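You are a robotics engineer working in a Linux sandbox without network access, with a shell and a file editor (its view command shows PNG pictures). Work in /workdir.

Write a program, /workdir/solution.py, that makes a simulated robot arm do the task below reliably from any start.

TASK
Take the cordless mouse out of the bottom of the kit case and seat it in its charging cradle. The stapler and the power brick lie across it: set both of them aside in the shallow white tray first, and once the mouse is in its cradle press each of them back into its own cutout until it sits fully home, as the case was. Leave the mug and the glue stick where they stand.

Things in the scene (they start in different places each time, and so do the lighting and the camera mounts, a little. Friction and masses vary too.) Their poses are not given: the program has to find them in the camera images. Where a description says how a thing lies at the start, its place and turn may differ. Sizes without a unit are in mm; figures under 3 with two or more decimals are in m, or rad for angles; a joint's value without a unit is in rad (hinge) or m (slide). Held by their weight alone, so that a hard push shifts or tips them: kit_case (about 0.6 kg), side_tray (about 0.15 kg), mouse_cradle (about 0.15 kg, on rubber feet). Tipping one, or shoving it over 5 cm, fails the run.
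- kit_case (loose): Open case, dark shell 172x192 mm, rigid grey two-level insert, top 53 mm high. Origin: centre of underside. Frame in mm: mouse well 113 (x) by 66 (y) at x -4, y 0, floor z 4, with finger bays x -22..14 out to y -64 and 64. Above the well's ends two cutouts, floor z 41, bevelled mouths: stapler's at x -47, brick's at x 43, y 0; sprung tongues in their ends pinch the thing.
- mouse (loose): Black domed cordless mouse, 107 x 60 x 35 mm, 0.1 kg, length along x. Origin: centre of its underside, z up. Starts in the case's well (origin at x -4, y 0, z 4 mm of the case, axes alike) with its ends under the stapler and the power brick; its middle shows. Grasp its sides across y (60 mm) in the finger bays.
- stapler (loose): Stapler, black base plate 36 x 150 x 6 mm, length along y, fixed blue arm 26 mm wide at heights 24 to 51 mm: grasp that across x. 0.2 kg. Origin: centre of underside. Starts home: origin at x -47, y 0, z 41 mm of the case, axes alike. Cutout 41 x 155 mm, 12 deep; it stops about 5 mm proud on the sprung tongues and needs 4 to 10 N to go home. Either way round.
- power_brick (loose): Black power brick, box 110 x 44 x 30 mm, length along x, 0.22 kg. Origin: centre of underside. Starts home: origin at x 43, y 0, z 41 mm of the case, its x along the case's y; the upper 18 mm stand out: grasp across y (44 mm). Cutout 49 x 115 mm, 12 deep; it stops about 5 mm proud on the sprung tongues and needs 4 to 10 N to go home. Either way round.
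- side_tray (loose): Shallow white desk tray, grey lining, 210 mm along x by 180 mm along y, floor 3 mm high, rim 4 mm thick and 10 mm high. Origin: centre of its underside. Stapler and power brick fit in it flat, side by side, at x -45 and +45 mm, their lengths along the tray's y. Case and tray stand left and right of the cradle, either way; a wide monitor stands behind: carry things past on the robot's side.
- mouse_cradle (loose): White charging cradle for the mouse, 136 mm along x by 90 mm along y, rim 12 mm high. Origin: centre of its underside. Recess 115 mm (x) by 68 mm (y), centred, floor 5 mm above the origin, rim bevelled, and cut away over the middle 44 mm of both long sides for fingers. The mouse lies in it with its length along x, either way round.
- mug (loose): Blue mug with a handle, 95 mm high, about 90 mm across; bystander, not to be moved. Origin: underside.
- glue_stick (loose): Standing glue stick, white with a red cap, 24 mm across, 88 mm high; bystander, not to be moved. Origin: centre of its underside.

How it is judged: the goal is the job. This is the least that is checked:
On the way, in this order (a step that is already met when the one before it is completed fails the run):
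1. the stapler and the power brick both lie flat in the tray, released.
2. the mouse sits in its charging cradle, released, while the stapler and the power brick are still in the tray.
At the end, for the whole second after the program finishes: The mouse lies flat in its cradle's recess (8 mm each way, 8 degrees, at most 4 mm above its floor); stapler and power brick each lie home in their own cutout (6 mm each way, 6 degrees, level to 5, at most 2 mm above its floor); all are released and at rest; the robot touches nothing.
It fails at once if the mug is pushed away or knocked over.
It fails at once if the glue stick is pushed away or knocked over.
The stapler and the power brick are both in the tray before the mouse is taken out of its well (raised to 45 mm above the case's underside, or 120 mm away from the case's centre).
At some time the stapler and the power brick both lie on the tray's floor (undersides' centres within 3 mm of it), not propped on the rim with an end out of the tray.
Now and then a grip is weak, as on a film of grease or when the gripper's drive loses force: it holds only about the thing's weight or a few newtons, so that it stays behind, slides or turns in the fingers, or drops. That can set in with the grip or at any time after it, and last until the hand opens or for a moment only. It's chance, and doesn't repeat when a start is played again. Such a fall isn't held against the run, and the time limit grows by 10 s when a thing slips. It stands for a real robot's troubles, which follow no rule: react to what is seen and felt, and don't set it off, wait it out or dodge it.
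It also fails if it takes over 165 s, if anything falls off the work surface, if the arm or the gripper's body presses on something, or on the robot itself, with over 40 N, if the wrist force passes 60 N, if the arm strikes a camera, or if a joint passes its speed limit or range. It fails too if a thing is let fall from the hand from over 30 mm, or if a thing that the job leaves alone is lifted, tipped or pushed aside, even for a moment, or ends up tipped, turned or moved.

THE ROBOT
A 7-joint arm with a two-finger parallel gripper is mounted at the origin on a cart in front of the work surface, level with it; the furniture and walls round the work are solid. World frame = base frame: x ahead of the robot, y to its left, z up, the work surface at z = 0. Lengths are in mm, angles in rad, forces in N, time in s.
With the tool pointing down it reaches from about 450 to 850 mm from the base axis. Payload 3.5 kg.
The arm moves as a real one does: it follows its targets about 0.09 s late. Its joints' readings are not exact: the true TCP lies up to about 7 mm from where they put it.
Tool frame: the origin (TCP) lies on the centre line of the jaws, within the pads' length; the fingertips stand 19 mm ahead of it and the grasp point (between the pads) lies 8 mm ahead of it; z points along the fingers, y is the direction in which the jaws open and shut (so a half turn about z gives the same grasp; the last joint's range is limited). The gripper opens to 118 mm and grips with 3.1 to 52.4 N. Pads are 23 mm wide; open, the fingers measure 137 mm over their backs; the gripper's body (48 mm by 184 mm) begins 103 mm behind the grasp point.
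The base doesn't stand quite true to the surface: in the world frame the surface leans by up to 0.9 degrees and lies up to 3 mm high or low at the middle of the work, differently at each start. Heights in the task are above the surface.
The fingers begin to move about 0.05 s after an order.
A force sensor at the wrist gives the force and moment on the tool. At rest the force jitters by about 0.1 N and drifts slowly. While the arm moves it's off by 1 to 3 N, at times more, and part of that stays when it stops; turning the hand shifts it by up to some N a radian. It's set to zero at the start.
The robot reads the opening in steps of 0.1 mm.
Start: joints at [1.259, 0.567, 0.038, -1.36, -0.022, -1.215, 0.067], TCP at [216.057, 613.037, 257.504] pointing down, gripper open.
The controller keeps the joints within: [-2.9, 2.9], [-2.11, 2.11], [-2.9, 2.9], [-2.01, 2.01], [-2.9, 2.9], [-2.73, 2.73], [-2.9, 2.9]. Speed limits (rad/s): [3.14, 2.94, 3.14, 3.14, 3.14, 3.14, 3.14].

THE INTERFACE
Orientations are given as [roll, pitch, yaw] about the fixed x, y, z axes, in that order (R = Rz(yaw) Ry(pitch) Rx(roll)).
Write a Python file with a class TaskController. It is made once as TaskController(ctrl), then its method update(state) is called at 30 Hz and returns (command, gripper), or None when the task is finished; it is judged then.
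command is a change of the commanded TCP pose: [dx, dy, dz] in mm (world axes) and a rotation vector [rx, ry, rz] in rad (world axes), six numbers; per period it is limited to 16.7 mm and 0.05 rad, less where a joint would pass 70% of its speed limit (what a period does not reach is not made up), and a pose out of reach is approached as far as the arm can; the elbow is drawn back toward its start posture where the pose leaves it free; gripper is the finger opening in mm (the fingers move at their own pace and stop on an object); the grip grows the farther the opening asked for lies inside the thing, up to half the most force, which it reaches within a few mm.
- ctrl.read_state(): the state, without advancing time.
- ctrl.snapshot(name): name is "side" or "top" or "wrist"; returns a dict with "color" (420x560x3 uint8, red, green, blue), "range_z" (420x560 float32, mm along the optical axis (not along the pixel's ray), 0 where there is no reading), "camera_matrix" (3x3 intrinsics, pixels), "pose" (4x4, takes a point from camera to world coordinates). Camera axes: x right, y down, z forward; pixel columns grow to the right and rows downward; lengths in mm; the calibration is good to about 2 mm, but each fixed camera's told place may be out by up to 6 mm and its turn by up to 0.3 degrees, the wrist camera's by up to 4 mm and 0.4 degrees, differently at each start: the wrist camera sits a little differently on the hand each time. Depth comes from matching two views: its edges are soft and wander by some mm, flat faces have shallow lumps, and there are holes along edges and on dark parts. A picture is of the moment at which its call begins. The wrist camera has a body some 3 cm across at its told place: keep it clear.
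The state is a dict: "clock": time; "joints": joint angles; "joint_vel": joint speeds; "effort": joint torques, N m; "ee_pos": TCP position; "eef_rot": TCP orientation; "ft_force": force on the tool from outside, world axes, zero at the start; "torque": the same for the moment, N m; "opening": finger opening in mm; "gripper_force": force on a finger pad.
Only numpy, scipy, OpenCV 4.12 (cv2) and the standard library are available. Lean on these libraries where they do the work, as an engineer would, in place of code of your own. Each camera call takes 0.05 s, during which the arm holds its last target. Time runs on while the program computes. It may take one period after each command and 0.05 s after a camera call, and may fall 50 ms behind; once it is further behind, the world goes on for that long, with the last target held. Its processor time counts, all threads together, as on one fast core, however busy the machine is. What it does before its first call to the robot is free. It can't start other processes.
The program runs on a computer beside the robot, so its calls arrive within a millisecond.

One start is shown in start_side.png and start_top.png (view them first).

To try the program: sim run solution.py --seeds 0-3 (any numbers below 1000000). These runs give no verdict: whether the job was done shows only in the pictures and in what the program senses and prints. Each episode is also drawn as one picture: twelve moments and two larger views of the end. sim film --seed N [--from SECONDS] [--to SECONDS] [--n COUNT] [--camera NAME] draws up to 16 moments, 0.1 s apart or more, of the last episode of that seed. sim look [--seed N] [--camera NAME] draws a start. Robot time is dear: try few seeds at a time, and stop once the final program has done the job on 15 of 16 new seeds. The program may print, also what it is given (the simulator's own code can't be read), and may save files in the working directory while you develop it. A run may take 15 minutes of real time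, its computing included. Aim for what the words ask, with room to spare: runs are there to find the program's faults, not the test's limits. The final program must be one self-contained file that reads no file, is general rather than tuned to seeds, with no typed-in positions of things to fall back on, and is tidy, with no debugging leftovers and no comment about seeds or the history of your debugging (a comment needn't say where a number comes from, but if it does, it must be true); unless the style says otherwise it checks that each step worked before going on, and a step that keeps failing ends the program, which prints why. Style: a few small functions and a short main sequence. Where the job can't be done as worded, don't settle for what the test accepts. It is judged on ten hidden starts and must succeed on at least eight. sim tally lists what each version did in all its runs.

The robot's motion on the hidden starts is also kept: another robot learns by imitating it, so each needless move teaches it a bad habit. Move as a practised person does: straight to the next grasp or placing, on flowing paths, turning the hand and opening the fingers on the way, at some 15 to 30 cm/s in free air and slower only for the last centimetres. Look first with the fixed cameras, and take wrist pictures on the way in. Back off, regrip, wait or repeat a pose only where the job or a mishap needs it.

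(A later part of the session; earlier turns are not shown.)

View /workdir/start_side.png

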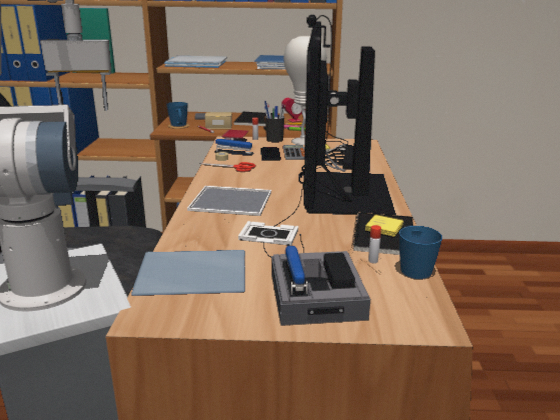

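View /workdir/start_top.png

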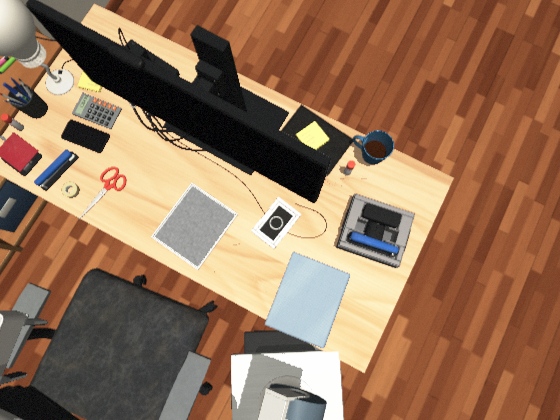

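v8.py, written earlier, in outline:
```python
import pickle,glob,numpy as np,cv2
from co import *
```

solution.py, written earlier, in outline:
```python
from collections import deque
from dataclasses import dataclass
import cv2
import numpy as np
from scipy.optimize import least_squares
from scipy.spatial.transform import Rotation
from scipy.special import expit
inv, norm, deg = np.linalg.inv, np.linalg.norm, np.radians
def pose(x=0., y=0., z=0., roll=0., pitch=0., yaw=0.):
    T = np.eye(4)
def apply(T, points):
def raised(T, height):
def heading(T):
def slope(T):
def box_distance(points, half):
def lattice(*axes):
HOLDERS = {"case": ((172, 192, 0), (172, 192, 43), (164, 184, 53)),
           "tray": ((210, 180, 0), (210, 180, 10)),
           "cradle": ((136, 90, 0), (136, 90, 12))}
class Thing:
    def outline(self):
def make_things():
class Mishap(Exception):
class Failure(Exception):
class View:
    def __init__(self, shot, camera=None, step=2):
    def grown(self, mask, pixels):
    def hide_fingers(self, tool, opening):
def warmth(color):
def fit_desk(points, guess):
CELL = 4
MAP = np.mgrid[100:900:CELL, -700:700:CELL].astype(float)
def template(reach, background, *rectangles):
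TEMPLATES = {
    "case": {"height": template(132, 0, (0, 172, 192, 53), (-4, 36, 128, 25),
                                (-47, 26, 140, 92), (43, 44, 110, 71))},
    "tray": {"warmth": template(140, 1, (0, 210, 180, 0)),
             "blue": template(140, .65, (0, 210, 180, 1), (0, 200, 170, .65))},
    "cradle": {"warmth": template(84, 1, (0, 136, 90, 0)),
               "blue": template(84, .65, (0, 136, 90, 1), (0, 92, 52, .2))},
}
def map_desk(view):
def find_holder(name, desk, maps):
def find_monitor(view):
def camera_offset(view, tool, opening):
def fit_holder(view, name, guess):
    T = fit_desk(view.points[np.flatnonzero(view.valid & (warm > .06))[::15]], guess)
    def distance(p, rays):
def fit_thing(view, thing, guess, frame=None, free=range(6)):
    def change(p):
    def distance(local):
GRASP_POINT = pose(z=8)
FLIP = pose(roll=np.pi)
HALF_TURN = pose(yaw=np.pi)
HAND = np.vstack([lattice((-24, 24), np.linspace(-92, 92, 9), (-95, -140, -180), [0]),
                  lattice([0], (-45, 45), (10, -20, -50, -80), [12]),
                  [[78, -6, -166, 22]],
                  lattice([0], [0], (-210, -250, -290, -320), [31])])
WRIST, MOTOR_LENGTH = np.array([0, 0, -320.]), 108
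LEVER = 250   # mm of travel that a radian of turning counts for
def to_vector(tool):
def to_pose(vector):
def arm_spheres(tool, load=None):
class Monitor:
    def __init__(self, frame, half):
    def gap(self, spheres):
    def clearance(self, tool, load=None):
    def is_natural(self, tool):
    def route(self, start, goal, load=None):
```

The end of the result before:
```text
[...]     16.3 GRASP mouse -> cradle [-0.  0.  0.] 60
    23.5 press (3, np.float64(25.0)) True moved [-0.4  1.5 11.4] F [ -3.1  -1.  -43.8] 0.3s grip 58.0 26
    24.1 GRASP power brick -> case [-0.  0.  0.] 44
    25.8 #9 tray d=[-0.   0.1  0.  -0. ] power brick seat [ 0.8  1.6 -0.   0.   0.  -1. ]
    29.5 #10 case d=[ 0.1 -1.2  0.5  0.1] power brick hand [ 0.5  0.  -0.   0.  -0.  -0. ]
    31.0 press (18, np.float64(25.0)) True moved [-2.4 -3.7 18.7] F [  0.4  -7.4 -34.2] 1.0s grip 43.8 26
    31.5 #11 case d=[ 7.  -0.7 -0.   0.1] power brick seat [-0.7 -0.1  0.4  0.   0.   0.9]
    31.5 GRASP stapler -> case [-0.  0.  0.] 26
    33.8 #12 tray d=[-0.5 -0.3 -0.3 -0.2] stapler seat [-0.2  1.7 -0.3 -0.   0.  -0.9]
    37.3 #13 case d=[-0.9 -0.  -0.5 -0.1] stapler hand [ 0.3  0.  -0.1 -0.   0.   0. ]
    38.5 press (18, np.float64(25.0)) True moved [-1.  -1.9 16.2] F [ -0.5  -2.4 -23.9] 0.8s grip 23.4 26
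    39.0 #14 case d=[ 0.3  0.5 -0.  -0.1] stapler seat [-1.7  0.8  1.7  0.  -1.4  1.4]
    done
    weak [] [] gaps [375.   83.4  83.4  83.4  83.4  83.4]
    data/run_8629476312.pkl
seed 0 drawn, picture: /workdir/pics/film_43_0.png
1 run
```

```bash
cd /workdir; cat > tr.py <<'E'
import pickle,glob,sys,numpy as np
from solution import *
np.set_printoptions(precision=1,suppress=True,linewidth=200)
L=pickle.load(open(sys.argv[1] if len(sys.argv[1])>3 else sorted(glob.glob('data/run_*'))[int(sys.argv[1])],'rb'))
a=sys.argv[2:]
for t0,t1 in zip(a[::2],a[1::2]):
    ref=None;print('--')
    for st,tg,ft,gw in L['log']:
        if float(t0)<=st['clock']<=float(t1):
            if ref is None: ref=st['ee_pos']*[1,1,0];R=pose(yaw=st['eef_rot'][2])[:3,:3]
            print('%.2f'%st['clock'],(tg[:3]-ref)@R,(st['ee_pos']-ref)@R,'F',st['ft_force']@R,'M',(st['torque']@R*100).round(),'%.1f %.0f'%(st['opening'],st['gripper_force']))
E
python3 tr.py -1 4.3 5.7 7.5 8.5 29.8 31.3 37.7 38.8
```

View /workdir/pics/film_43_0.png

```text
--
4.33 [-1.5  3.9 96.1] [  0.    0.  109.5] F [-0.3 -0.2  0.2] M [-5.  1. -0.] 48.0 0
4.36 [-1.5  3.9 92.8] [ -0.6   0.6 105.5] F [-0.1 -0.5 -1. ] M [-4.  0. -0.] 48.0 0
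4.39 [-1.5  3.8 89.6] [ -1.1   1.4 101.6] F [ 0.2  0.9 -0.5] M [-2.  0. -0.] 48.0 0
4.42 [-1.6  3.8 87.3] [-1.6  2.2 97.8] F [-0.3  0.3 -0.4] M [-1. -0. -0.] 48.0 0
4.46 [-1.6  3.8 85.9] [-1.9  2.8 94.2] F [ 1.1 -0.5 -0.8] M [-2.  0. -1.] 48.0 0
4.49 [-1.6  3.8 85.9] [-2.2  3.4 90.8] F [ 0.7 -0.  -0.8] M [-3.  1. -1.] 48.0 0
4.53 [-1.6  3.8 85.9] [-2.4  3.9 88. ] F [ 0.9 -0.1 -1. ] M [-2.  1.  0.] 48.0 0
4.56 [-1.6  3.8 85.9] [-2.5  4.4 85.9] F [ 1.1  0.1 -1.6] M [-1.  0. -0.] 48.0 0
4.59 [-1.6  3.8 85.9] [-2.5  4.8 84.8] F [ 0.3 -0.3 -1.2] M [-1.  1. -0.] 48.0 0
4.62 [-1.6  3.8 85.9] [-2.4  4.8 84.4] F [-0.1 -0.2 -0.4] M [-0. -0.  0.] 48.0 0
4.66 [-1.6  3.8 85.9] [-2.3  4.8 84.2] F [-0.1 -0.4 -0.2] M [-2.  1. -0.] 47.1 0
4.69 [-1.6  3.8 85.9] [-2.2  4.7 84.1] F [-0.2 -0.2  0.1] M [-2.  0. -0.] 43.0 0
4.72 [-1.6  3.8 85.9] [-2.1  4.8 84. ] F [ 0.4 -0.2 -0.2] M [-1. -2. -0.] 37.0 0
4.76 [-1.6  3.8 85.9] [-2.3  4.8 83.8] F [-0.1 -0.4 -0.2] M [-3.  1. -0.] 30.1 0
4.79 [-1.6  3.8 85.9] [-2.4  4.7 83.8] F [-0.8 -1.1  1.9] M [ 20.  15. -13.] 23.6 27
4.83 [-1.6  3.8 85.9] [-2.4  4.8 83.7] F [1.1 2.1 9. ] M [ 43. -26.  -0.] 23.4 26
4.86 [-1.6  3.8 87.1] [-2.4  4.8 83.7] F [ 1.   3.7 14.6] M [ 84. -23.   0.] 23.4 26
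4.89 [-1.6  3.8 89.4] [-2.4  4.7 83.7] F [ 1.   5.2 16.7] M [117. -21.   0.] 23.4 26
4.92 [-1.6  3.8 91.8] [-2.4  4.7 83.7] F [-0.1  3.2  3.5] M [72.  5.  3.] 23.4 26
4.96 [-1.6  3.8 94.1] [-2.3  4.5 84. ] F [-0.   1.2 -7. ] M [27.  6.  3.] 23.4 26
4.99 [-1.6  3.8 97.7] [-2.2  4.2 84.8] F [ 0.5 -0.9 -7.5] M [-0.  5.  0.] 23.4 26
5.03 [ -1.6   3.8 102.4] [-2.3  4.4 86.3] F [ 0.7 -1.8 -6.4] M [-28.  -2.  -1.] 23.4 26
5.06 [ -1.6   3.8 107.4] [-2.7  5.3 88.5] F [ 1.  -2.3 -4.1] M [-26. -40.   5.] 23.4 26
5.09 [ -1.6   3.8 112.4] [-3.1  6.8 91.6] F [-0.1 -0.9 -6.2] M [-51.  -0. -18.] 23.4 26
5.12 [ -1.6   3.8 117.4] [-3.4  8.1 95.6] F [-1.3  1.3 -4.8] M [ 3. -1. -0.] 23.4 26
5.16 [ -1.6   3.8 122.4] [ -3.4   8.5 100.7] F [-2.3  1.  -5.3] M [8. 8. 0.] 23.4 26
5.19 [ -1.6   3.8 127.4] [ -3.    7.8 106.5] F [-1.3 -1.  -3.2] M [ 1. -1. -1.] 23.4 26
5.22 [ -0.9   4.8 132.1] [ -2.6   6.6 112.3] F [ 0.1 -2.5 -2.4] M [-6.  1. -0.] 23.4 26
5.26 [  0.4   6.6 136.2] [ -2.2   5.6 118.1] F [ 0.1 -1.7 -1.7] M [-7. -3. -0.] 23.4 26
5.29 [  2.4   9.3 139.7] [ -2.    5.  123.4] F [-0.  -2.1 -2.7] M [-11.   2.  -0.] 23.4 26
5.33 [  4.9  12.8 142.4] [ -1.6   5.  128.4] F [-0.8 -0.8 -3.4] M [-11.   9.  -0.] 23.4 26
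5.36 [  7.9  16.8 144.2] [ -0.4   5.9 133. ] F [-0.2 -1.2 -1.5] M [-13.   6.  -1.] 23.4 26
5.39 [ 11.4  21.7 145.2] [  1.3   7.3 137.2] F [-0.8  0.9 -3.9] M [ 2. 12. -0.] 23.4 26
5.42 [ 15.4  27.2 145.3] [  4.1   8.4 141.3] F [-0.7 -0.5 -2.4] M [-8.  9.  0.] 23.4 26
5.46 [ 19.8  33.3 144.4] [  7.4  10.  144.8] F [-0.7 -2.6 -0.7] M [-33.   1.  -1.] 23.4 26
5.49 [ 24.6  39.9 142.5] [ 10.9  14.  146.8] F [-1.  -3.2  0. ] M [-31.   3.  -1.] 23.4 26
5.53 [ 30.   47.3 140.9] [ 14.6  20.3 147.6] F [-0.8 -1.3  0.4] M [-11.   6.   1.] 23.4 26
5.56 [ 35.3  54.7 139.2] [ 18.7  27.3 147.1] F [-0.2 -0.5 -0.1] M [-1.  7.  0.] 23.4 26
5.59 [ 40.7  62.1 137.6] [ 23.4  34.1 145.9] F [-0.7  0.9 -0.9] M [-6.  7. -1.] 23.4 26
5.62 [ 46.7  69.  136.5] [ 28.6  41.2 144.3] F [-0.3  0.  -2.4] M [-8.  3. -1.] 23.4 26
5.66 [ 52.7  75.9 135.4] [ 33.9  48.6 142.5] F [ 0.9 -0.5 -2. ] M [-6.  2. -1.] 23.4 26
5.69 [ 58.7  82.8 134.3] [ 39.4  56.1 140.8] F [ 0.7 -0.4 -0.8] M [-1.  4. -1.] 23.4 26
--
7.51 [ 3.   1.7 84.6] [  0.    0.  100.2] F [ 1.1  0.1 -1.6] M [-6. -8. -0.] 23.4 26
7.54 [ 3.3  1.8 80.4] [ 0.7  1.  97.4] F [ 0.2  1.2 -2. ] M [10.  9.  1.] 23.4 26
7.58 [ 3.5  1.9 77.1] [ 2.1  0.9 93.7] F [ 0.5  0.3 -2.9] M [6. 4. 0.] 23.4 26
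7.61 [ 3.6  2.  74.6] [ 3.9  0.1 89.5] F [ 0.2  0.5 -3.1] M [ 0. -2.  0.] 23.4 26
7.64 [ 3.6  2.  72.3] [ 5.5 -0.7 85.2] F [-0.1 -0.1 -3.2] M [-4. -4. -0.] 23.4 26
7.67 [ 3.7  2.  69.9] [ 6.6 -1.1 81.1] F [ 0.5  0.7 -3. ] M [-6. -8. -0.] 23.4 26
7.71 [ 3.7  2.  67.6] [ 6.9 -0.9 77.3] F [ 1.3  0.3 -3.2] M [-7. -5. -0.] 23.4 26
7.74 [ 3.7  2.  65.3] [ 6.6 -0.3 73.9] F [ 0.8  0.5 -2.8] M [-2. -2. -0.] 23.4 26
7.78 [ 3.7  2.  62.9] [ 6.2  0.6 70.9] F [ 0.4  0.3 -2.9] M [-2.  2. -1.] 23.4 26
7.81 [ 3.7  2.  60.6] [ 5.9  1.5 68.3] F [ 0.6 -0.2 -3.1] M [ 0.  2. -1.] 23.4 26
7.84 [ 3.7  2.  58.3] [ 5.8  2.3 66. ] F [ 0.4 -0.  -2.2] M [ 1.  2. -0.] 23.4 26
7.88 [ 3.8  2.  56.4] [ 5.8  3.  63.8] F [ 0.8  0.3 -1.9] M [-0.  2. -1.] 23.4 26
7.91 [ 3.8  2.  55.4] [ 5.9  3.5 61.6] F [ 1.1  0.6 -1.8] M [-2.  1. -0.] 23.4 26
7.94 [ 3.8  2.  54.4] [ 6.   4.  59.4] F [ 0.4  0.9 -2.1] M [ 2. -1.  1.] 23.4 26
7.97 [ 3.7  2.  53.4] [ 5.8  4.3 57.4] F [-0.2  0.7 -2.9] M [ 1. -1.  1.] 23.4 26
8.01 [ 3.7  2.  52.4] [ 5.5  4.3 55.7] F [-0.3  0.5 -3. ] M [ 1.  0. -1.] 23.4 26
8.04 [ 3.7  2.  51.4] [ 5.1  4.2 54.3] F [ 0.4  0.3 -2.9] M [-1. -0. -1.] 23.4 26
8.07 [ 3.7  2.  50.4] [ 4.8  3.9 53.2] F [ 0.8  0.3 -2.8] M [-1.  1. -0.] 23.4 26
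8.11 [ 3.7  2.  49.4] [ 4.5  3.6 52.2] F [ 0.2  0.1 -2.2] M [-1.  0. -0.] 23.4 26
8.14 [ 3.7  2.  48.4] [ 4.3  3.3 51.3] F [-0.2  0.5 -2.3] M [-0.  0. -0.] 23.4 26
8.18 [ 3.7  2.  47.4] [ 4.   2.9 50.4] F [ 0.3  0.6 -2.3] M [-2.  2.  1.] 23.4 26
8.21 [ 3.6  2.3 47.9] [ 4.   2.8 50. ] F [-0.7  9.1 35.2] M [191.   9.   4.] 23.4 26
8.24 [ 3.6  2.3 47.9] [ 4.   2.8 49.9] F [-1.6 10.5 47.7] M [236.  19.   4.] 23.4 26
8.28 [ 3.6  2.3 47.9] [ 4.   2.8 49.8] F [-1.4 10.  45.3] M [227.  20.  -7.] 23.4 26
8.31 [ 3.6  2.3 47.9] [ 4.   2.7 49.4] F [-1.3  1.3  0.6] M [10. 10.  1.] 24.2 0
8.34 [ 3.6  2.3 47.9] [ 4.3  2.2 48.9] F [-0.  -0.3  2.5] M [-5. -3.  0.] 28.5 0
8.38 [ 3.6  2.3 47.9] [ 4.1  2.3 48.3] F [-0.6  0.  -0.8] M [ 1.  2. -0.] 34.4 0
8.41 [ 3.6  2.3 49.1] [ 3.8  2.4 47.9] F [-0.2  0.4 -0.3] M [ 0.  2. -0.] 40.8 0
8.44 [ 3.6  2.3 51.5] [ 3.7  2.5 47.7] F [-0.2  0.4  0. ] M [-1.  1.  0.] 44.4 0
8.47 [ 3.7  2.2 55.2] [ 3.6  2.5 47.6] F [-0.1  0.2  0.3] M [0. 1. 0.] 46.2 0
--
29.82 [-2.   0.2 97.6] [  0.    0.  107.6] F [ 1.6  0.4 -2.8] M [-4.  1. -0.] 43.8 26
29.86 [-2.1  0.  95.3] [ -0.2  -1.1 103.9] F [ 0.7  0.3 -3.5] M [-1.  2. -0.] 43.8 26
29.89 [-2.1 -0.1 93.1] [ -0.2  -2.2 101.1] F [ 0.7 -0.  -4. ] M [1. 2. 0.] 43.8 26
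29.93 [-2.2 -0.2 91.9] [-0.2 -3.5 99. ] F [ 1.4 -1.3 -3.2] M [-12.  -2.  -0.] 43.8 26
29.96 [-2.2 -0.2 90.9] [-0.4 -4.2 96.9] F [ 1.2 -0.7 -2.7] M [-11.  -2.   0.] 43.8 26
29.99 [-2.2 -0.2 89.9] [-0.7 -4.2 94.9] F [ 1.2 -0.2 -3.3] M [-9. -1. -0.] 43.8 26
30.02 [-2.2 -0.1 88.9] [-1.1 -3.6 93.2] F [-0.1 -0.4 -2.6] M [-5.  1. -1.] 43.8 26
30.06 [-2.2 -0.1 87.9] [-1.5 -2.8 91.7] F [-0.2 -0.4 -2.5] M [-3.  3.  1.] 43.8 26
30.09 [-2.2 -0.1 86.9] [-1.8 -2.1 90.5] F [-0.1 -0.3 -2.3] M [ 0.  2. -0.] 43.8 26
30.12 [-2.3 -0.1 85.9] [-2.1 -1.6 89.5] F [ 0.1  0.3 -1.7] M [ 1.  1. -0.] 43.8 26
30.16 [-2.3 -0.1 84.9] [-2.2 -1.3 88.6] F [ 0.4 -0.2 -2. ] M [-1.  0. -0.] 43.8 26
30.19 [-2.3 -0.1 83.9] [-2.3 -1.1 87.6] F [ 0.  -0.4 -2.1] M [-2.  1. -1.] 43.8 26
30.23 [-2.3 -0.1 82.9] [-2.3 -1.  86.6] F [ 0.7 -0.2 -2.5] M [-2.  0. -0.] 43.8 26
30.26 [-2.3 -0.1 82.4] [-2.4 -0.8 85.6] F [ 0.1 -0.1 -1.2] M [-4. 10. -2.] 43.8 26
30.29 [-2.4 -0.1 81.9] [-2.7 -0.8 84.5] F [-1.  -0.6  0.8] M [-5. 23. -0.] 43.8 26
30.32 [-2.5 -0.1 81.4] [-3.  -0.7 83.6] F [-1.9 -0.8  1.1] M [-7. 28. -1.] 43.8 26
30.36 [-2.5 -0.1 81. ] [-3.2 -0.7 82.8] F [-0.7 -0.6  3.8] M [0. 5. 0.] 43.8 26
30.39 [-2.5 -0.1 80.6] [-3.2 -0.6 82.3] F [-0.2 -0.1  4.6] M [ 9. -3.  2.] 43.8 26
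30.43 [-2.6 -0.1 80.2] [-3.2 -0.5 81.8] F [-1.3  0.1  4.9] M [18.  8. 10.] 43.8 26
30.46 [-2.7 -0.  79.9] [-3.3 -0.4 81.3] F [-1.7  0.2  5.6] M [17. 11.  6.] 43.8 26
30.49 [-2.8  0.  79.5] [-3.4 -0.3 80.9] F [-1.4  0.6  5.7] M [20. 11.  6.] 43.8 26
30.52 [-2.9  0.  79.2] [-3.5 -0.2 80.5] F [-2.   0.3  6.1] M [20. 12.  7.] 43.8 26
30.56 [-2.9  0.1 79.1] [-3.5 -0.3 80.3] F [-0.9  1.2 11.7] M [41. -8.  1.] 43.8 26
30.59 [-3.   0.1 78.7] [-3.4 -0.3 80. ] F [-0.3  0.   3.7] M [13. 24. -7.] 43.8 26
30.62 [-3.   0.1 78.4] [-3.4 -0.3 79.7] F [-0.1  0.2  6.7] M [ 15.  25. -12.] 43.8 26
30.66 [-3.   0.2 78.3] [-3.3 -0.4 79.5] F [ 1.   0.9 11.8] M [ 34.  14. -10.] 43.8 26
30.69 [-3.   0.2 78.1] [-3.2 -0.4 79.3] F [ 1.   1.3 11.4] M [35. 15. -4.] 43.8 26
30.73 [-3.   0.3 78. ] [-3.1 -0.4 79.2] F [ 1.   1.5 11.8] M [34. 15. -3.] 43.8 26
30.76 [-3.   0.3 77.9] [-3.1 -0.4 79. ] F [ 1.2  1.4 11.9] M [32. 13. -3.] 43.8 26
30.79 [-3.   0.4 77.8] [-3.  -0.4 78.8] F [ 1.7  1.3 12.6] M [28.  6. -4.] 43.8 26
30.82 [-3.   0.4 77.7] [-2.9 -0.4 78.6] F [ 1.8  0.9 12.5] M [26.  2. -4.] 43.8 26
30.86 [-3.   0.4 77.6] [-2.8 -0.4 78.4] F [ 1.8  1.1 13.3] M [24.  0. -3.] 43.8 26
30.89 [-3.   0.5 77.8] [-2.8 -0.4 78.3] F [ 1.7  2.4 20.1] M [44. -4. -2.] 43.8 26
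30.93 [-2.9  0.7 78.2] [-2.8 -0.4 78.3] F [ 1.8  4.9 26.4] M [104.  -8.  -2.] 43.8 26
30.96 [-2.9  0.7 78.2] [-2.8 -0.4 78.3] F [ 1.6  6.5 31.5] M [147. -10.  -2.] 43.8 26
30.99 [-2.9  0.7 78.2] [-2.8 -0.4 78.3] F [ 2.   7.9 37.6] M [177. -16.  -2.] 43.8 26
31.02 [-2.9  0.7 78.2] [-2.8 -0.4 77.8] F [0.3 0.7 1.2] M [10.  1. -0.] 44.7 0
31.06 [-2.9  0.7 78.2] [-2.8  0.2 77.2] F [ 0.2 -0.6  1.3] M [-4. -1. -1.] 48.9 0
31.09 [-2.9  0.7 78.2] [-2.9  1.2 76.7] F [-0.4 14.7 21.6] M [219.   3.   1.] 54.8 12
31.12 [-2.9  0.7 79.4] [-3.   1.1 76.7] F [ 1.1  5.5 26.5] M [ 48. -23.   4.] 60.3 13
31.16 [-2.8  0.5 81.8] [-3.1  0.9 76.7] F [ 1.4  4.9 25.9] M [ 35. -20.   2.] 63.2 13
31.19 [-2.6  0.3 85.5] [-3.2  0.9 76.7] F [ 1.   7.9 27.3] M [ 85. -13.   1.] 64.5 14
31.23 [-2.3 -0.  90.4] [-3.2  0.9 76.8] F [ 0.5  4.3 12.3] M [63.  1. -1.] 65.2 6
31.26 [-2.3 -0.  95.4] [-3.1  0.7 77.3] F [ 1.1 -1.1 -1.7] M [-12.  -3.  -1.] 65.6 0
31.29 [ -2.3  -0.1 100.4] [-3.2  1.5 78.5] F [ 0.8 -0.  -2. ] M [-10.  -0.  -0.] 65.8 0
--
37.71 [-1.9  2.8 98.5] [  0.    0.  105.8] F [ 0.5 -0.8 -2.7] M [-2. -0. -1.] 23.4 26
37.74 [-1.9  2.8 97.5] [ -0.6   0.7 103.2] F [-0.1 -0.5 -2.2] M [-3.  5.  0.] 23.4 26
37.77 [-1.9  2.8 96.5] [ -0.9   1.3 101. ] F [-0.4 -0.2 -3. ] M [-1.  2. -0.] 23.4 26
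37.81 [-1.9  2.9 95.5] [-1.1  1.9 99.2] F [ 0.3  0.4 -2.6] M [ 1.  0. -1.] 23.4 26
37.84 [-1.9  2.9 94.5] [-1.2  2.3 97.9] F [-0.  -0.1 -2.5] M [-1.  1. -0.] 23.4 26
37.88 [-1.9  2.9 93.5] [-1.2  2.6 96.8] F [ 0.2 -0.1 -2.1] M [-1.  1. -0.] 23.4 26
37.91 [-1.9  2.9 92.5] [-1.2  2.7 95.9] F [-0.2 -0.5 -1.9] M [-2.  1. -1.] 23.4 26
37.94 [-1.9  2.9 91.5] [-1.2  2.7 95. ] F [ 0.3 -0.3 -1.9] M [-1.  0. -0.] 23.4 26
37.98 [-1.9  2.9 90.5] [-1.2  2.8 94.1] F [ 0.5 -0.8 -2.4] M [-4.  0. -1.] 23.4 26
38.01 [-1.9  2.9 90. ] [-1.2  2.8 93.1] F [-0.5  0.2 -0.6] M [-1. 13. -0.] 23.4 26
38.04 [-1.9  2.9 89.5] [-1.4  2.9 92.1] F [-1.5  0.3  0.8] M [ 1. 19.  0.] 23.4 26
38.08 [-2.   2.9 89. ] [-1.6  2.9 91.2] F [-1.7  0.   1.8] M [-1. 20.  2.] 23.4 26
38.11 [-2.   2.9 88.5] [-1.7  2.9 90.5] F [-2.3 -0.7  1.8] M [-5. 25.  1.] 23.4 26
38.14 [-2.1  2.9 88. ] [-1.8  2.9 89.8] F [-2.4 -0.6  1.4] M [-14.  30.   0.] 23.4 26
38.17 [-2.1  2.9 87.5] [-1.8  2.9 89.2] F [-2.5 -1.1  1.9] M [-15.  28.  -1.] 23.4 26
38.21 [-2.2  2.9 87.3] [-1.8  2.8 88.8] F [-3.3 -0.7 11. ] M [ 4. 54. -2.] 23.4 26
38.24 [-2.3  2.9 87.1] [-1.8  2.8 88.6] F [-3.2 -0.6  7.8] M [ 9. 51. -1.] 23.4 26
38.27 [-2.4  2.9 86.7] [-1.8  2.7 88.2] F [-2.  -0.3  5.4] M [ 0. 43. -1.] 23.4 26
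38.31 [-2.4  2.9 86.4] [-1.8  2.7 87.9] F [-1.4 -0.4  8. ] M [ 3. 34. -2.] 23.4 26
38.34 [-2.4  2.9 86.3] [-1.7  2.7 87.6] F [-1.8 -0.2 11.4] M [ 9. 41. -1.] 23.4 26
38.38 [-2.5  2.9 86.1] [-1.5  2.7 87.4] F [-1.9 -0.1 12.2] M [15. 40. -1.] 23.4 26
38.41 [-2.5  2.9 86. ] [-1.5  2.7 87.3] F [-2.1 -0.4 11.9] M [ 9. 46. -1.] 23.4 26
38.44 [-2.6  2.9 85.9] [-1.4  2.7 87.2] F [-1.9  0.1 13.7] M [18. 47.  0.] 23.4 26
38.48 [-2.6  2.9 86. ] [-1.4  2.6 87.1] F [-1.9  0.7 17.1] M [26. 46.  2.] 23.4 26
38.51 [-2.6  3.  86.1] [-1.4  2.6 87. ] F [-0.8  1.4 19.4] M [43. 18.  1.] 23.4 26
38.54 [-2.6  3.  86.1] [-1.4  2.6 87. ] F [-0.8  1.8 21.8] M [54. 22.  0.] 23.4 26
38.58 [-2.6  3.  86.1] [-1.4  2.6 86.9] F [-0.6  2.3 24.1] M [64. 17. -0.] 23.4 26
38.61 [-2.6  3.  86.1] [-1.3  2.6 86.7] F [-0.3  0.2  0.7] M [ 0.  4. -1.] 24.2 0
38.64 [-2.6  3.  86.1] [-1.1  2.9 86.2] F [ 0.4 -0.   0.5] M [-3.  0.  0.] 28.5 0
38.67 [-2.6  3.  86.1] [-0.8  3.4 85.8] F [ 0.9  0.3 -1.1] M [ 1. -2. -1.] 34.4 0
38.71 [-2.6  3.  87.3] [-0.7  3.7 85.6] F [ 0.7 -0.4 -0.2] M [-2. -2.  0.] 40.8 0
38.74 [-2.4  2.9 89.8] [-0.8  3.8 85.5] F [ 0.6 -0.1  0.1] M [-2. -1. -1.] 44.4 0
38.77 [-2.2  2.9 93.4] [-1.   3.7 85.5] F [ 0.7 -0.7 -0.1] M [-3. -1. -0.] 46.2 0
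```

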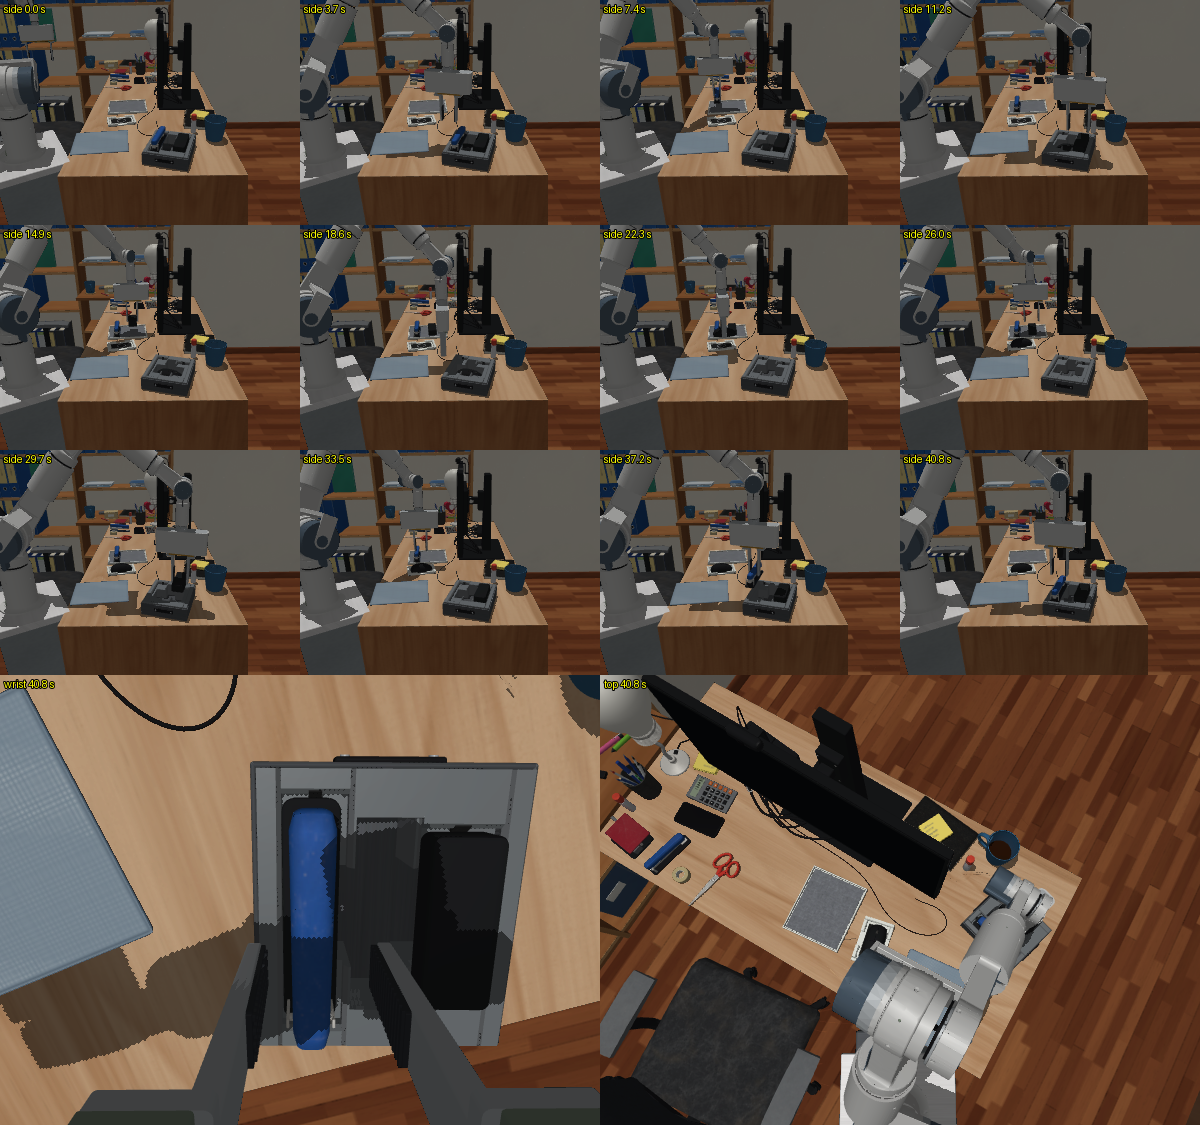

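```bash
cd /workdir; cat > t4.py <<'E'
import pickle,glob,sys,numpy as np
from solution import *
from v8 import view as vw
np.set_printoptions(precision=2,suppress=True,linewidth=200)
L=pickle.load(open(sorted(glob.glob('data/run_*'))[-1],'rb'))
ims=[];pts=[]
for i,n,seat in ((6,'case',pose(-4,0,4)),(8,'cradle',pose(z=5))):
    s=L['shots'][i];v=View(s['shot'],s['camera'],1);v.hide_fingers(s['tool'],s['opening']);T=[f[3] for f in L['fits'] if f[0]==i and f[1]==n][0]
    P=apply(inv(T@seat),v.points[v.valid]);C=(255*(v.color[v.valid]/255)**.5).astype('u1')
    ims.append(np.hstack([vw(P,C,(2,0),[-70,-4,-10],[70,4,55],.2,2),vw(P,C,(2,1),[-4,-50,-10],[4,50,55],.2,1),vw(P,C,(2,1),[26,-50,-10],[34,50,55],.2,1)]))
    k=(abs(P[:,0])<55)&(abs(P[:,1])<31)&(P[:,2]>10)&(P[:,2]<37)&(v.color[v.valid].max(1)<70)
    pts.append(P[k][::10])
for P in pts:
  def f(q):
    x,y,z=P.T;x=x-q[0];y=y-q[1];z=z-q[5]*x
    u=np.array([x/53.5,y/30,np.maximum(z-q[4],0)/(q[6]-q[4])])
    r=((abs(u[0])**q[2]+abs(u[1])**q[2])**(q[3]/q[2])+abs(u[2])**q[3])**(1/q[3]);return (r-1)*30
  r=least_squares(f,[0,0,2.5,2.5,5,0,35],loss='cauchy',f_scale=.5);print(r.x,np.percentile(abs(r.fun),[50,80,90]))
a=np.vstack(ims);b=np.hstack([(255*(L['shots'][i]['shot']['color'][...,::-1]/255)**.6).astype('u1') for i in (6,7,8)])
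cv2.imwrite('pics/a.png',np.vstack([a[:,:1680],b]))
E
python3 t4.py
```

View /workdir/pics/a.png

```text
[ -1473249.97        -0.21        -0.13         6.11 -15104637.18        -0.1     146016.85] [0. 0. 0.]
[       1.95       -3.73        3.13      210.56 -9310069.79       -0.12       28.78] [0. 0. 0.]
```

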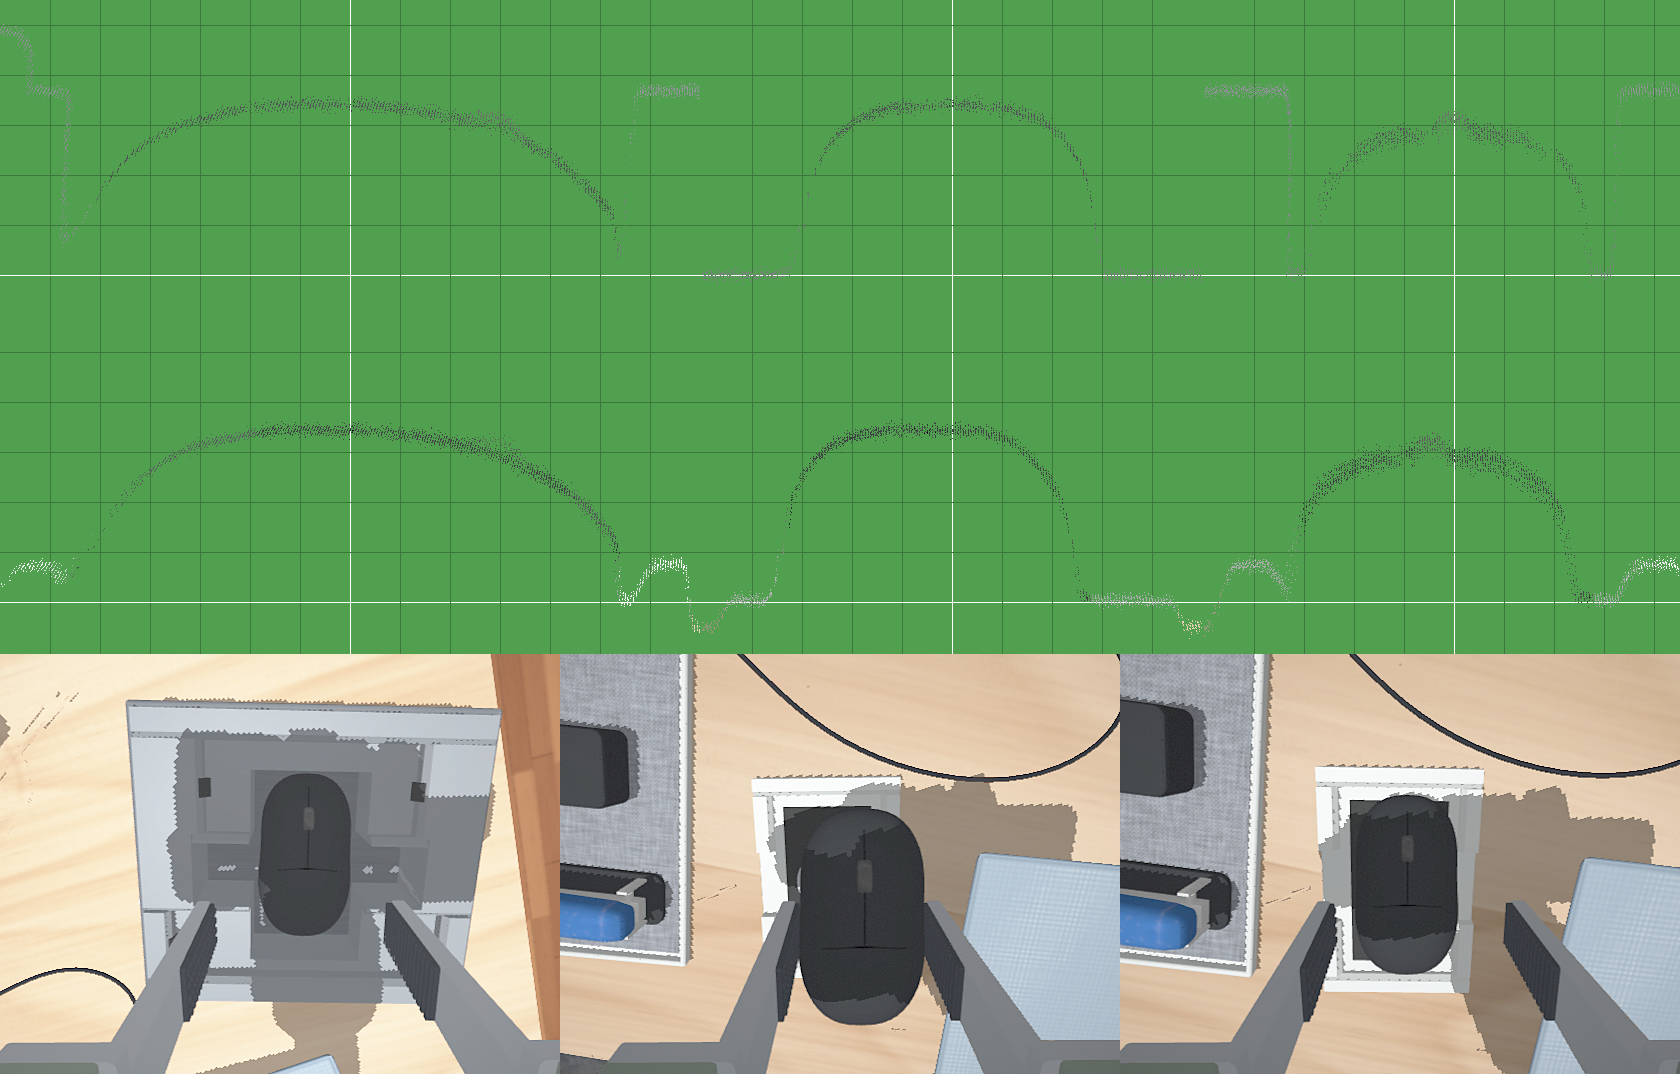

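```bash
cd /workdir; cat >> t4.py <<'E'
for f in L['fits']:
    if f[1]=='cradle': d=inv(f[2])@f[3];print(f[0],d[:3,3],np.degrees(heading(d)))
P=pts[0]
def f(q):
    x,y,z=(P-[q[0],q[1],0]).T;z=z+q[5]*x
    u=np.array([x/q[6],y/q[7],np.maximum(z-10,0)/(q[4]-10)])
    r=((abs(u[0])**q[2]+abs(u[1])**q[2])**(q[3]/q[2])+abs(u[2])**q[3])**(1/q[3]);return (r-1)*25
r=least_squares(f,[0,0,2.5,2.5,35,0.05,53,30],loss='cauchy',f_scale=.5);print(r.x,np.percentile(abs(r.fun),[50,80,90]))
def f(q):
    l=apply(inv(pose(q[0],q[1],q[2],pitch=q[3])),P);return box_distance(l,np.array([q[4],q[5],40])-q[6])-q[6]
r=least_squares(f,[0,0,-5,.05,53,30,25],loss='cauchy',f_scale=.5);print(r.x,np.percentile(abs(r.fun),[50,80,90]))
def f(q):
    l=apply(inv(pose(q[0],q[1],q[2],pitch=q[3])),P);return (norm(l/q[4:7],q[7],axis=1)-1)*25
r=least_squares(f,[0,0,10,.05,53,30,25,2.5],loss='cauchy',f_scale=.5);print(r.x,np.percentile(abs(r.fun),[50,80,90]))
E
python3 t4.py | tail -5; python3 tr.py -1 22.3 24.0
```

```text
7 [ 0.56 -1.32 -0.88] 0.7013721270472083
8 [ 0.19 11.05 -0.22] -1.1652715742891961
[ 2.44 -0.7   2.67  2.18 34.31  0.07 49.31 29.94] [0.41 0.82 1.12]
[ 0.9  -0.66 -5.78  0.08 60.94 46.53 48.8 ] [0.58 1.22 1.75]
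[-103121.21      -0.58 -488229.78       0.21    1225.12     712.34  499036.27       2.87] [0. 0. 0.]
--
22.32 [ -8.5  20.2 101.4] [  0.    0.  103.3] F [ 1.4  0.8 -1.3] M [ 2. -4. -2.] 58.0 26
22.36 [ -9.8  24.  101.4] [ -2.7   6.4 103.2] F [-0.1  1.  -1.5] M [ 3. -3. -1.] 58.0 26
22.39 [-10.9  27.1 101.4] [ -5.1  12.  103.2] F [-0.1  0.5 -1.7] M [ 1. -3. -2.] 58.0 26
22.43 [-11.4  28.7 100.2] [ -7.4  17.  103.1] F [ 0.9  0.2 -0.9] M [ 2. -3. -2.] 58.0 26
22.51 [-11.9  30.   97.9] [-11.4  25.6 103. ] F [ 0.4  0.3 -0.6] M [ 6. -0. -1.] 58.0 26
22.54 [-12.2  30.9  94.4] [-12.2  27.1 103. ] F [ 0.3 -0.6 -1.3] M [-3.  2. -1.] 58.0 26
22.57 [-12.4  31.4  89.7] [-12.   28.5 102.7] F [ 0.1 -0.9  0.4] M [-4. -1. -2.] 58.0 26
22.61 [-12.5  31.7  84.8] [-11.1  29.8 101.6] F [-0.2 -2.1  0.9] M [-8. -4. -1.] 58.0 26
22.64 [-12.6  32.   79.8] [-10.1  31.7  99.2] F [ 0.3 -2.5  0.7] M [-10.  -5.  -1.] 58.0 26
22.68 [-12.7  32.4  74.8] [-9.5 34.1 95.3] F [ 1.2 -1.8  0. ] M [-6. -5. -2.] 58.0 26
22.71 [-12.8  32.7  69.9] [-9.1 36.6 90.5] F [1.6 0.2 0. ] M [ 3. -5. -2.] 58.0 26
22.74 [-12.9  33.   65.2] [-9.1 38.2 85. ] F [0.9 0.  0.9] M [ 5. -8. -2.] 58.0 26
22.77 [-13.   33.3  61.3] [-9.5 38.7 79.3] F [ 1.5 -1.2 -1.3] M [ 1. -7. -1.] 58.0 26
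22.81 [-13.1  33.5  58.2] [-10.2  38.5  73.7] F [ 0.7 -0.5 -1.8] M [-0. -4. -2.] 58.0 26
22.84 [-13.1  33.6  55.9] [-11.   37.9  68.4] F [ 2.1  0.3 -2. ] M [-4. -4. -1.] 58.0 26
22.88 [-13.1  33.6  53.6] [-11.7  37.2  63.7] F [ 1.6  0.8 -2.1] M [-3. -3. -2.] 58.0 26
22.91 [-13.1  33.6  51.2] [-12.2  36.4  59.7] F [ 0.5 -1.  -0.4] M [-7. -3. -2.] 58.0 26
22.94 [-13.1  33.6  48.9] [-12.6  35.8  56.5] F [ 0.2 -0.4 -0.9] M [-6. -4. -1.] 58.0 26
22.98 [-13.2  33.7  46.6] [-12.7  35.4  53.8] F [-0.  -1.5 -1.7] M [-6. -4. -2.] 58.0 26
23.01 [-13.2  33.7  44.2] [-12.8  35.1  51.5] F [-0.1 -0.5 -1. ] M [-4. -5. -1.] 58.0 26
23.04 [-13.2  33.7  41.9] [-12.8  34.7  49.3] F [ 0.9 -1.4 -0.7] M [-4. -5. -2.] 58.0 26
23.07 [-13.2  33.8  39.6] [-13.   34.3  47. ] F [ 0.8 -1.5 -0.1] M [-5. -6. -2.] 58.0 26
23.11 [-13.2  33.8  38. ] [-13.1  33.8  44.8] F [ 0.3 -0.8 -0.7] M [-6. -4. -1.] 58.0 26
23.14 [-13.2  33.8  37. ] [-13.3  33.3  42.5] F [ 0.9 -0.6 -0.8] M [-5. -7. -1.] 58.0 26
23.18 [-13.2  33.8  36. ] [-13.5  32.8  40.3] F [-0.3 -0.8 -1.8] M [-5. -3. -1.] 58.0 26
23.21 [-13.2  33.8  35. ] [-13.8  32.3  38.3] F [ 0.6 -0.5 -0.8] M [-4. -4. -1.] 58.0 26
23.24 [-13.2  33.8  34. ] [-14.1  32.   36.6] F [ 0.7 -1.2 -0.9] M [-5. -4. -1.] 58.0 26
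23.27 [-13.2  33.8  33. ] [-14.2  31.8  35.3] F [ 0.9 -1.  -1.5] M [-5. -4. -1.] 58.0 26
23.31 [-13.2  33.8  32. ] [-14.2  31.8  34.2] F [ 0.8 -0.7 -1.2] M [-3. -4. -1.] 58.0 26
23.34 [-13.2  33.8  31. ] [-14.2  31.8  33.4] F [ 1.4 -0.6 -1. ] M [-4. -5. -1.] 58.0 26
23.38 [-13.2  33.8  30. ] [-14.   31.8  32.6] F [ 1.1 -0.6 -0.9] M [-3. -3. -1.] 58.0 26
23.41 [-13.2  33.8  29. ] [-13.8  31.8  31.8] F [ 1.3 -0.9 -0.9] M [-4. -4. -1.] 58.0 26
23.44 [-13.3  33.8  29.5] [-13.8  31.8  31.4] F [-2.3  0.3 39.2] M [44. 94. -2.] 58.0 26
23.48 [-13.3  33.8  29.5] [-13.7  31.8  31.1] F [-2.1 -0.  43.1] M [ 22. 100.  -2.] 58.0 26
23.51 [-13.3  33.8  29.5] [-13.6  31.8  30.9] F [-2.  -0.3 39.7] M [ 0. 90.  2.] 58.0 26
23.54 [-13.3  33.8  29.5] [-13.6  31.6  30.8] F [-1.2 -8.4 28.6] M [-108.   57.    9.] 58.8 15
23.57 [-13.3  33.8  29.5] [-13.4  31.2  30.7] F [  2.2 -16.8  31.5] M [-279.   -6.    0.] 62.9 16
23.61 [-13.3  33.8  29.5] [-13.2  30.8  30.7] F [  1.8 -17.4  29.4] M [-237.    2.    2.] 68.8 15
23.64 [-13.3  33.8  30.7] [-13.   30.8  30.7] F [  1.3 -15.5  28.4] M [-203.    4.    1.] 74.9 14
23.68 [-13.3  33.8  33.1] [-13.   30.8  30.7] F [  1.4 -16.4  28.7] M [-207.   -6.   -2.] 78.5 14
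23.71 [-13.3  33.8  36.8] [-13.   30.8  30.7] F [  1.4 -16.   28.3] M [-202.   -5.   -3.] 80.1 14
23.74 [-13.2  33.8  41.7] [-12.9  30.5  30.8] F [ -0.8 -12.8  24.3] M [-154.   49.    8.] 81.0 12
23.77 [-13.2  33.8  46.5] [-13.1  30.3  31.1] F [ 3.2 -4.7  3.6] M [-60. -37.  -7.] 81.5 2
23.81 [-13.2  33.8  51.5] [-14.4  30.7  32.1] F [ 2.8 -0.4 -1.3] M [ -5. -10.  -1.] 81.8 0
23.84 [-13.2  33.8  56.5] [-16.8  31.1  34.3] F [ 1.4 -0.2 -1.2] M [-2.  1. -2.] 81.9 0
23.88 [-13.2  33.8  61.5] [-18.4  31.2  37.9] F [ 0.4 -0.9 -0.8] M [-4.  3. -2.] 81.9 0
23.91 [-13.2  33.8  66.5] [-18.7  31.5  42.6] F [ 1.4 -1.3 -0.8] M [-3.  0. -1.] 81.9 0
23.94 [-13.2  33.8  71.5] [-18.1  31.9  47.9] F [ 2.7 -0.7 -0.3] M [-3. -3. -1.] 81.9 0
23.98 [-13.2  33.8  76.5] [-17.3  32.4  53.5] F [ 2.6 -1.7 -0.3] M [-4. -5. -1.] 81.9 0
```

```bash
cd /workdir; cat > t5.py <<'E'
import pickle,glob,sys,numpy as np
from solution import *
np.set_printoptions(precision=2,suppress=True,linewidth=200)
L=pickle.load(open(sorted(glob.glob('data/run_*'))[-1],'rb'))
def at(t): 
    s=min(L['log'],key=lambda l:abs(l[0]['clock']-t))[0];return pose(*s['ee_pos'],*s['eef_rot'])
F={(f[0],f[1]):f[3] for f in L['fits']}
for t,k in ((31.16,(10,'case')),(23.6,(7,'cradle')),(23.44,(7,'cradle')),(8.24,(1,'tray')),(4.85,(0,'case'))): print(t,apply(inv(F[k])@at(t),np.array([0,0,19.])))
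for l in L['log']:
    if l[3] and abs(l[3]-58)<2: print(l[0]['clock'],apply(inv(F[6,'case'])@at(l[0]['clock']),np.array([0,0,19.])));break
E
python3 t5.py; python3 tr.py -1 19.3 20.5
```

```text
31.16 [41.85 -2.42 53.38]
23.6 [-1.57 -3.93  5.26]
23.44 [-2.11 -2.92  5.98]
8.24 [-56.76  -0.25  22.3 ]
4.85 [-46.59  -1.69  60.43]
20.325 [-5.47 -0.9   6.04]
--
19.32 [ 2.4 -0.4 88.7] [  0.    0.  101.8] F [ 2.4 -1.4  0.3] M [ -5. -10.  -2.] 82.1 0
19.36 [ 2.8 -0.8 84.2] [  0.5   0.4 100. ] F [ 2.6 -1.8 -0.6] M [ -6. -12.  -2.] 82.1 0
19.39 [ 3.1 -1.1 80.5] [ 0.7  0.8 97. ] F [ 0.6 -1.2 -0.1] M [-5.  3. -2.] 82.1 0
19.43 [ 3.2 -1.1 77.1] [ 2.1  1.4 93.2] F [ 1.1 -0.6 -0.3] M [-4. -3. -2.] 82.1 0
19.46 [ 3.2 -1.1 73.8] [ 4.2  2.1 89.1] F [ 0.9 -1.1 -0.4] M [-3. -7. -2.] 82.1 0
19.49 [ 3.2 -1.1 70.5] [ 6.1  2.6 85. ] F [ 3.1 -0.3 -0.2] M [ -1. -14.  -2.] 82.1 0
19.52 [ 3.2 -1.2 67.1] [ 7.   2.7 80.9] F [ 2.8 -1.1 -0.2] M [ -2. -12.  -1.] 82.1 0
19.56 [ 3.2 -1.2 63.8] [ 6.9  2.3 76.7] F [ 2.9 -0.6 -0.6] M [ -1. -10.  -2.] 82.1 0
19.59 [ 3.2 -1.2 60.5] [ 6.3  1.7 72.7] F [ 1.3 -0.2 -0.9] M [-3. -6. -2.] 82.1 0
19.62 [ 3.2 -1.2 57.1] [ 5.5  1.  68.9] F [ 1.  -0.4 -0.2] M [-5. -7. -1.] 82.1 0
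19.66 [ 3.3 -1.2 53.8] [ 4.9  0.4 65.3] F [ 0.6 -0.7 -0.3] M [-5. -4. -2.] 82.1 0
19.69 [ 3.3 -1.2 50.5] [ 4.3 -0.1 61.8] F [ 1.9 -1.4 -1. ] M [-5. -8. -2.] 82.1 0
19.73 [ 3.3 -1.2 47.1] [ 3.9 -0.5 58.4] F [ 1.  -1.3  0.1] M [-4. -5. -2.] 82.1 0
19.76 [ 3.3 -1.3 43.8] [ 3.7 -0.8 55. ] F [ 1.7 -1.6  0.2] M [-5. -6. -1.] 82.1 0
19.79 [ 3.3 -1.3 40.5] [ 3.5 -1.  51.7] F [ 1.2 -1.2 -0.4] M [-5. -6. -2.] 82.1 0
19.82 [ 3.3 -1.3 37.1] [ 3.3 -1.1 48.3] F [ 1.6 -1.5 -0.7] M [-5. -7. -2.] 82.1 0
19.86 [ 3.4 -1.3 34.4] [ 3.2 -1.2 44.9] F [ 1.9 -1.8 -0.9] M [-4. -6. -2.] 82.1 0
19.89 [ 3.4 -1.3 32.5] [ 3.1 -1.3 41.4] F [ 1.6 -1.9 -0.2] M [-4. -7. -2.] 82.1 0
19.93 [ 3.4 -1.3 32.1] [ 3.  -1.4 38.1] F [ 1.7 -1.5  0.2] M [-5. -7. -2.] 82.1 0
19.96 [ 3.4 -1.3 32.1] [ 2.8 -1.5 35. ] F [ 2.  -1.1  0.1] M [-4. -7. -2.] 82.1 0
19.99 [ 3.4 -1.3 32.1] [ 2.6 -1.6 32.6] F [ 2.2 -0.4 -0.5] M [-3. -7. -2.] 82.1 0
20.02 [ 3.4 -1.3 32.1] [ 2.3 -1.7 31.1] F [ 1.8 -0.8 -1. ] M [-3. -6. -2.] 82.1 0
20.06 [ 3.4 -1.3 32.1] [ 2.2 -1.8 30.3] F [ 1.7 -0.5 -0.3] M [-3. -6. -2.] 82.1 0
20.09 [ 3.4 -1.3 32.1] [ 2.2 -2.  29.7] F [ 2.  -0.4 -0.5] M [-2. -6. -1.] 82.1 0
20.12 [ 3.4 -1.3 32.1] [ 2.1 -2.2 29.1] F [ 2.  -1.   0.2] M [-4. -7. -2.] 81.1 0
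20.16 [ 3.4 -1.3 32.1] [ 1.9 -2.4 28.5] F [ 2.3 -1.1 -0.2] M [-4. -8. -2.] 77.0 0
20.19 [ 3.4 -1.3 32.1] [ 1.7 -2.5 28.2] F [ 1.8 -0.8 -0. ] M [-4. -7. -2.] 71.0 0
20.23 [ 3.4 -1.3 32.1] [ 1.7 -2.5 28.1] F [ 1.5 -1.  -0.4] M [-5. -7. -2.] 64.1 0
20.26 [ 3.4 -1.3 32.1] [ 1.7 -2.4 28.3] F [ 1.7 -0.9 -0.8] M [-5. -6. -6.] 58.2 26
20.29 [ 3.4 -1.3 32.1] [ 1.8 -2.2 28.7] F [ 1.7 -0.8 -1. ] M [-4. -6. -1.] 58.0 26
20.32 [ 3.4 -1.3 33.3] [ 2.  -2.1 29.1] F [ 1.9 -0.6 -1.2] M [-4. -7. -2.] 58.0 26
20.36 [ 3.4 -1.3 35.6] [ 2.1 -2.  29.5] F [ 1.8 -1.4 -1.4] M [-5. -9. -2.] 58.0 26
20.39 [ 3.4 -1.3 37.9] [ 2.2 -1.9 30.1] F [ 1.6 -0.7 -1.1] M [-3. -5. -2.] 58.0 26
20.43 [ 3.4 -1.3 40.3] [ 2.5 -1.8 31.1] F [ 1.6 -0.5 -1.9] M [-4. -5. -2.] 58.0 26
20.46 [ 3.4 -1.3 43.8] [ 3.3 -1.8 32.8] F [ 1.2 -0.9 -1.8] M [-4. -5. -2.] 58.0 26
20.49 [ 3.4 -1.3 48.6] [ 4.2 -1.7 35. ] F [ 1.6 -1.5 -1.8] M [-4. -6. -2.] 58.0 26
```

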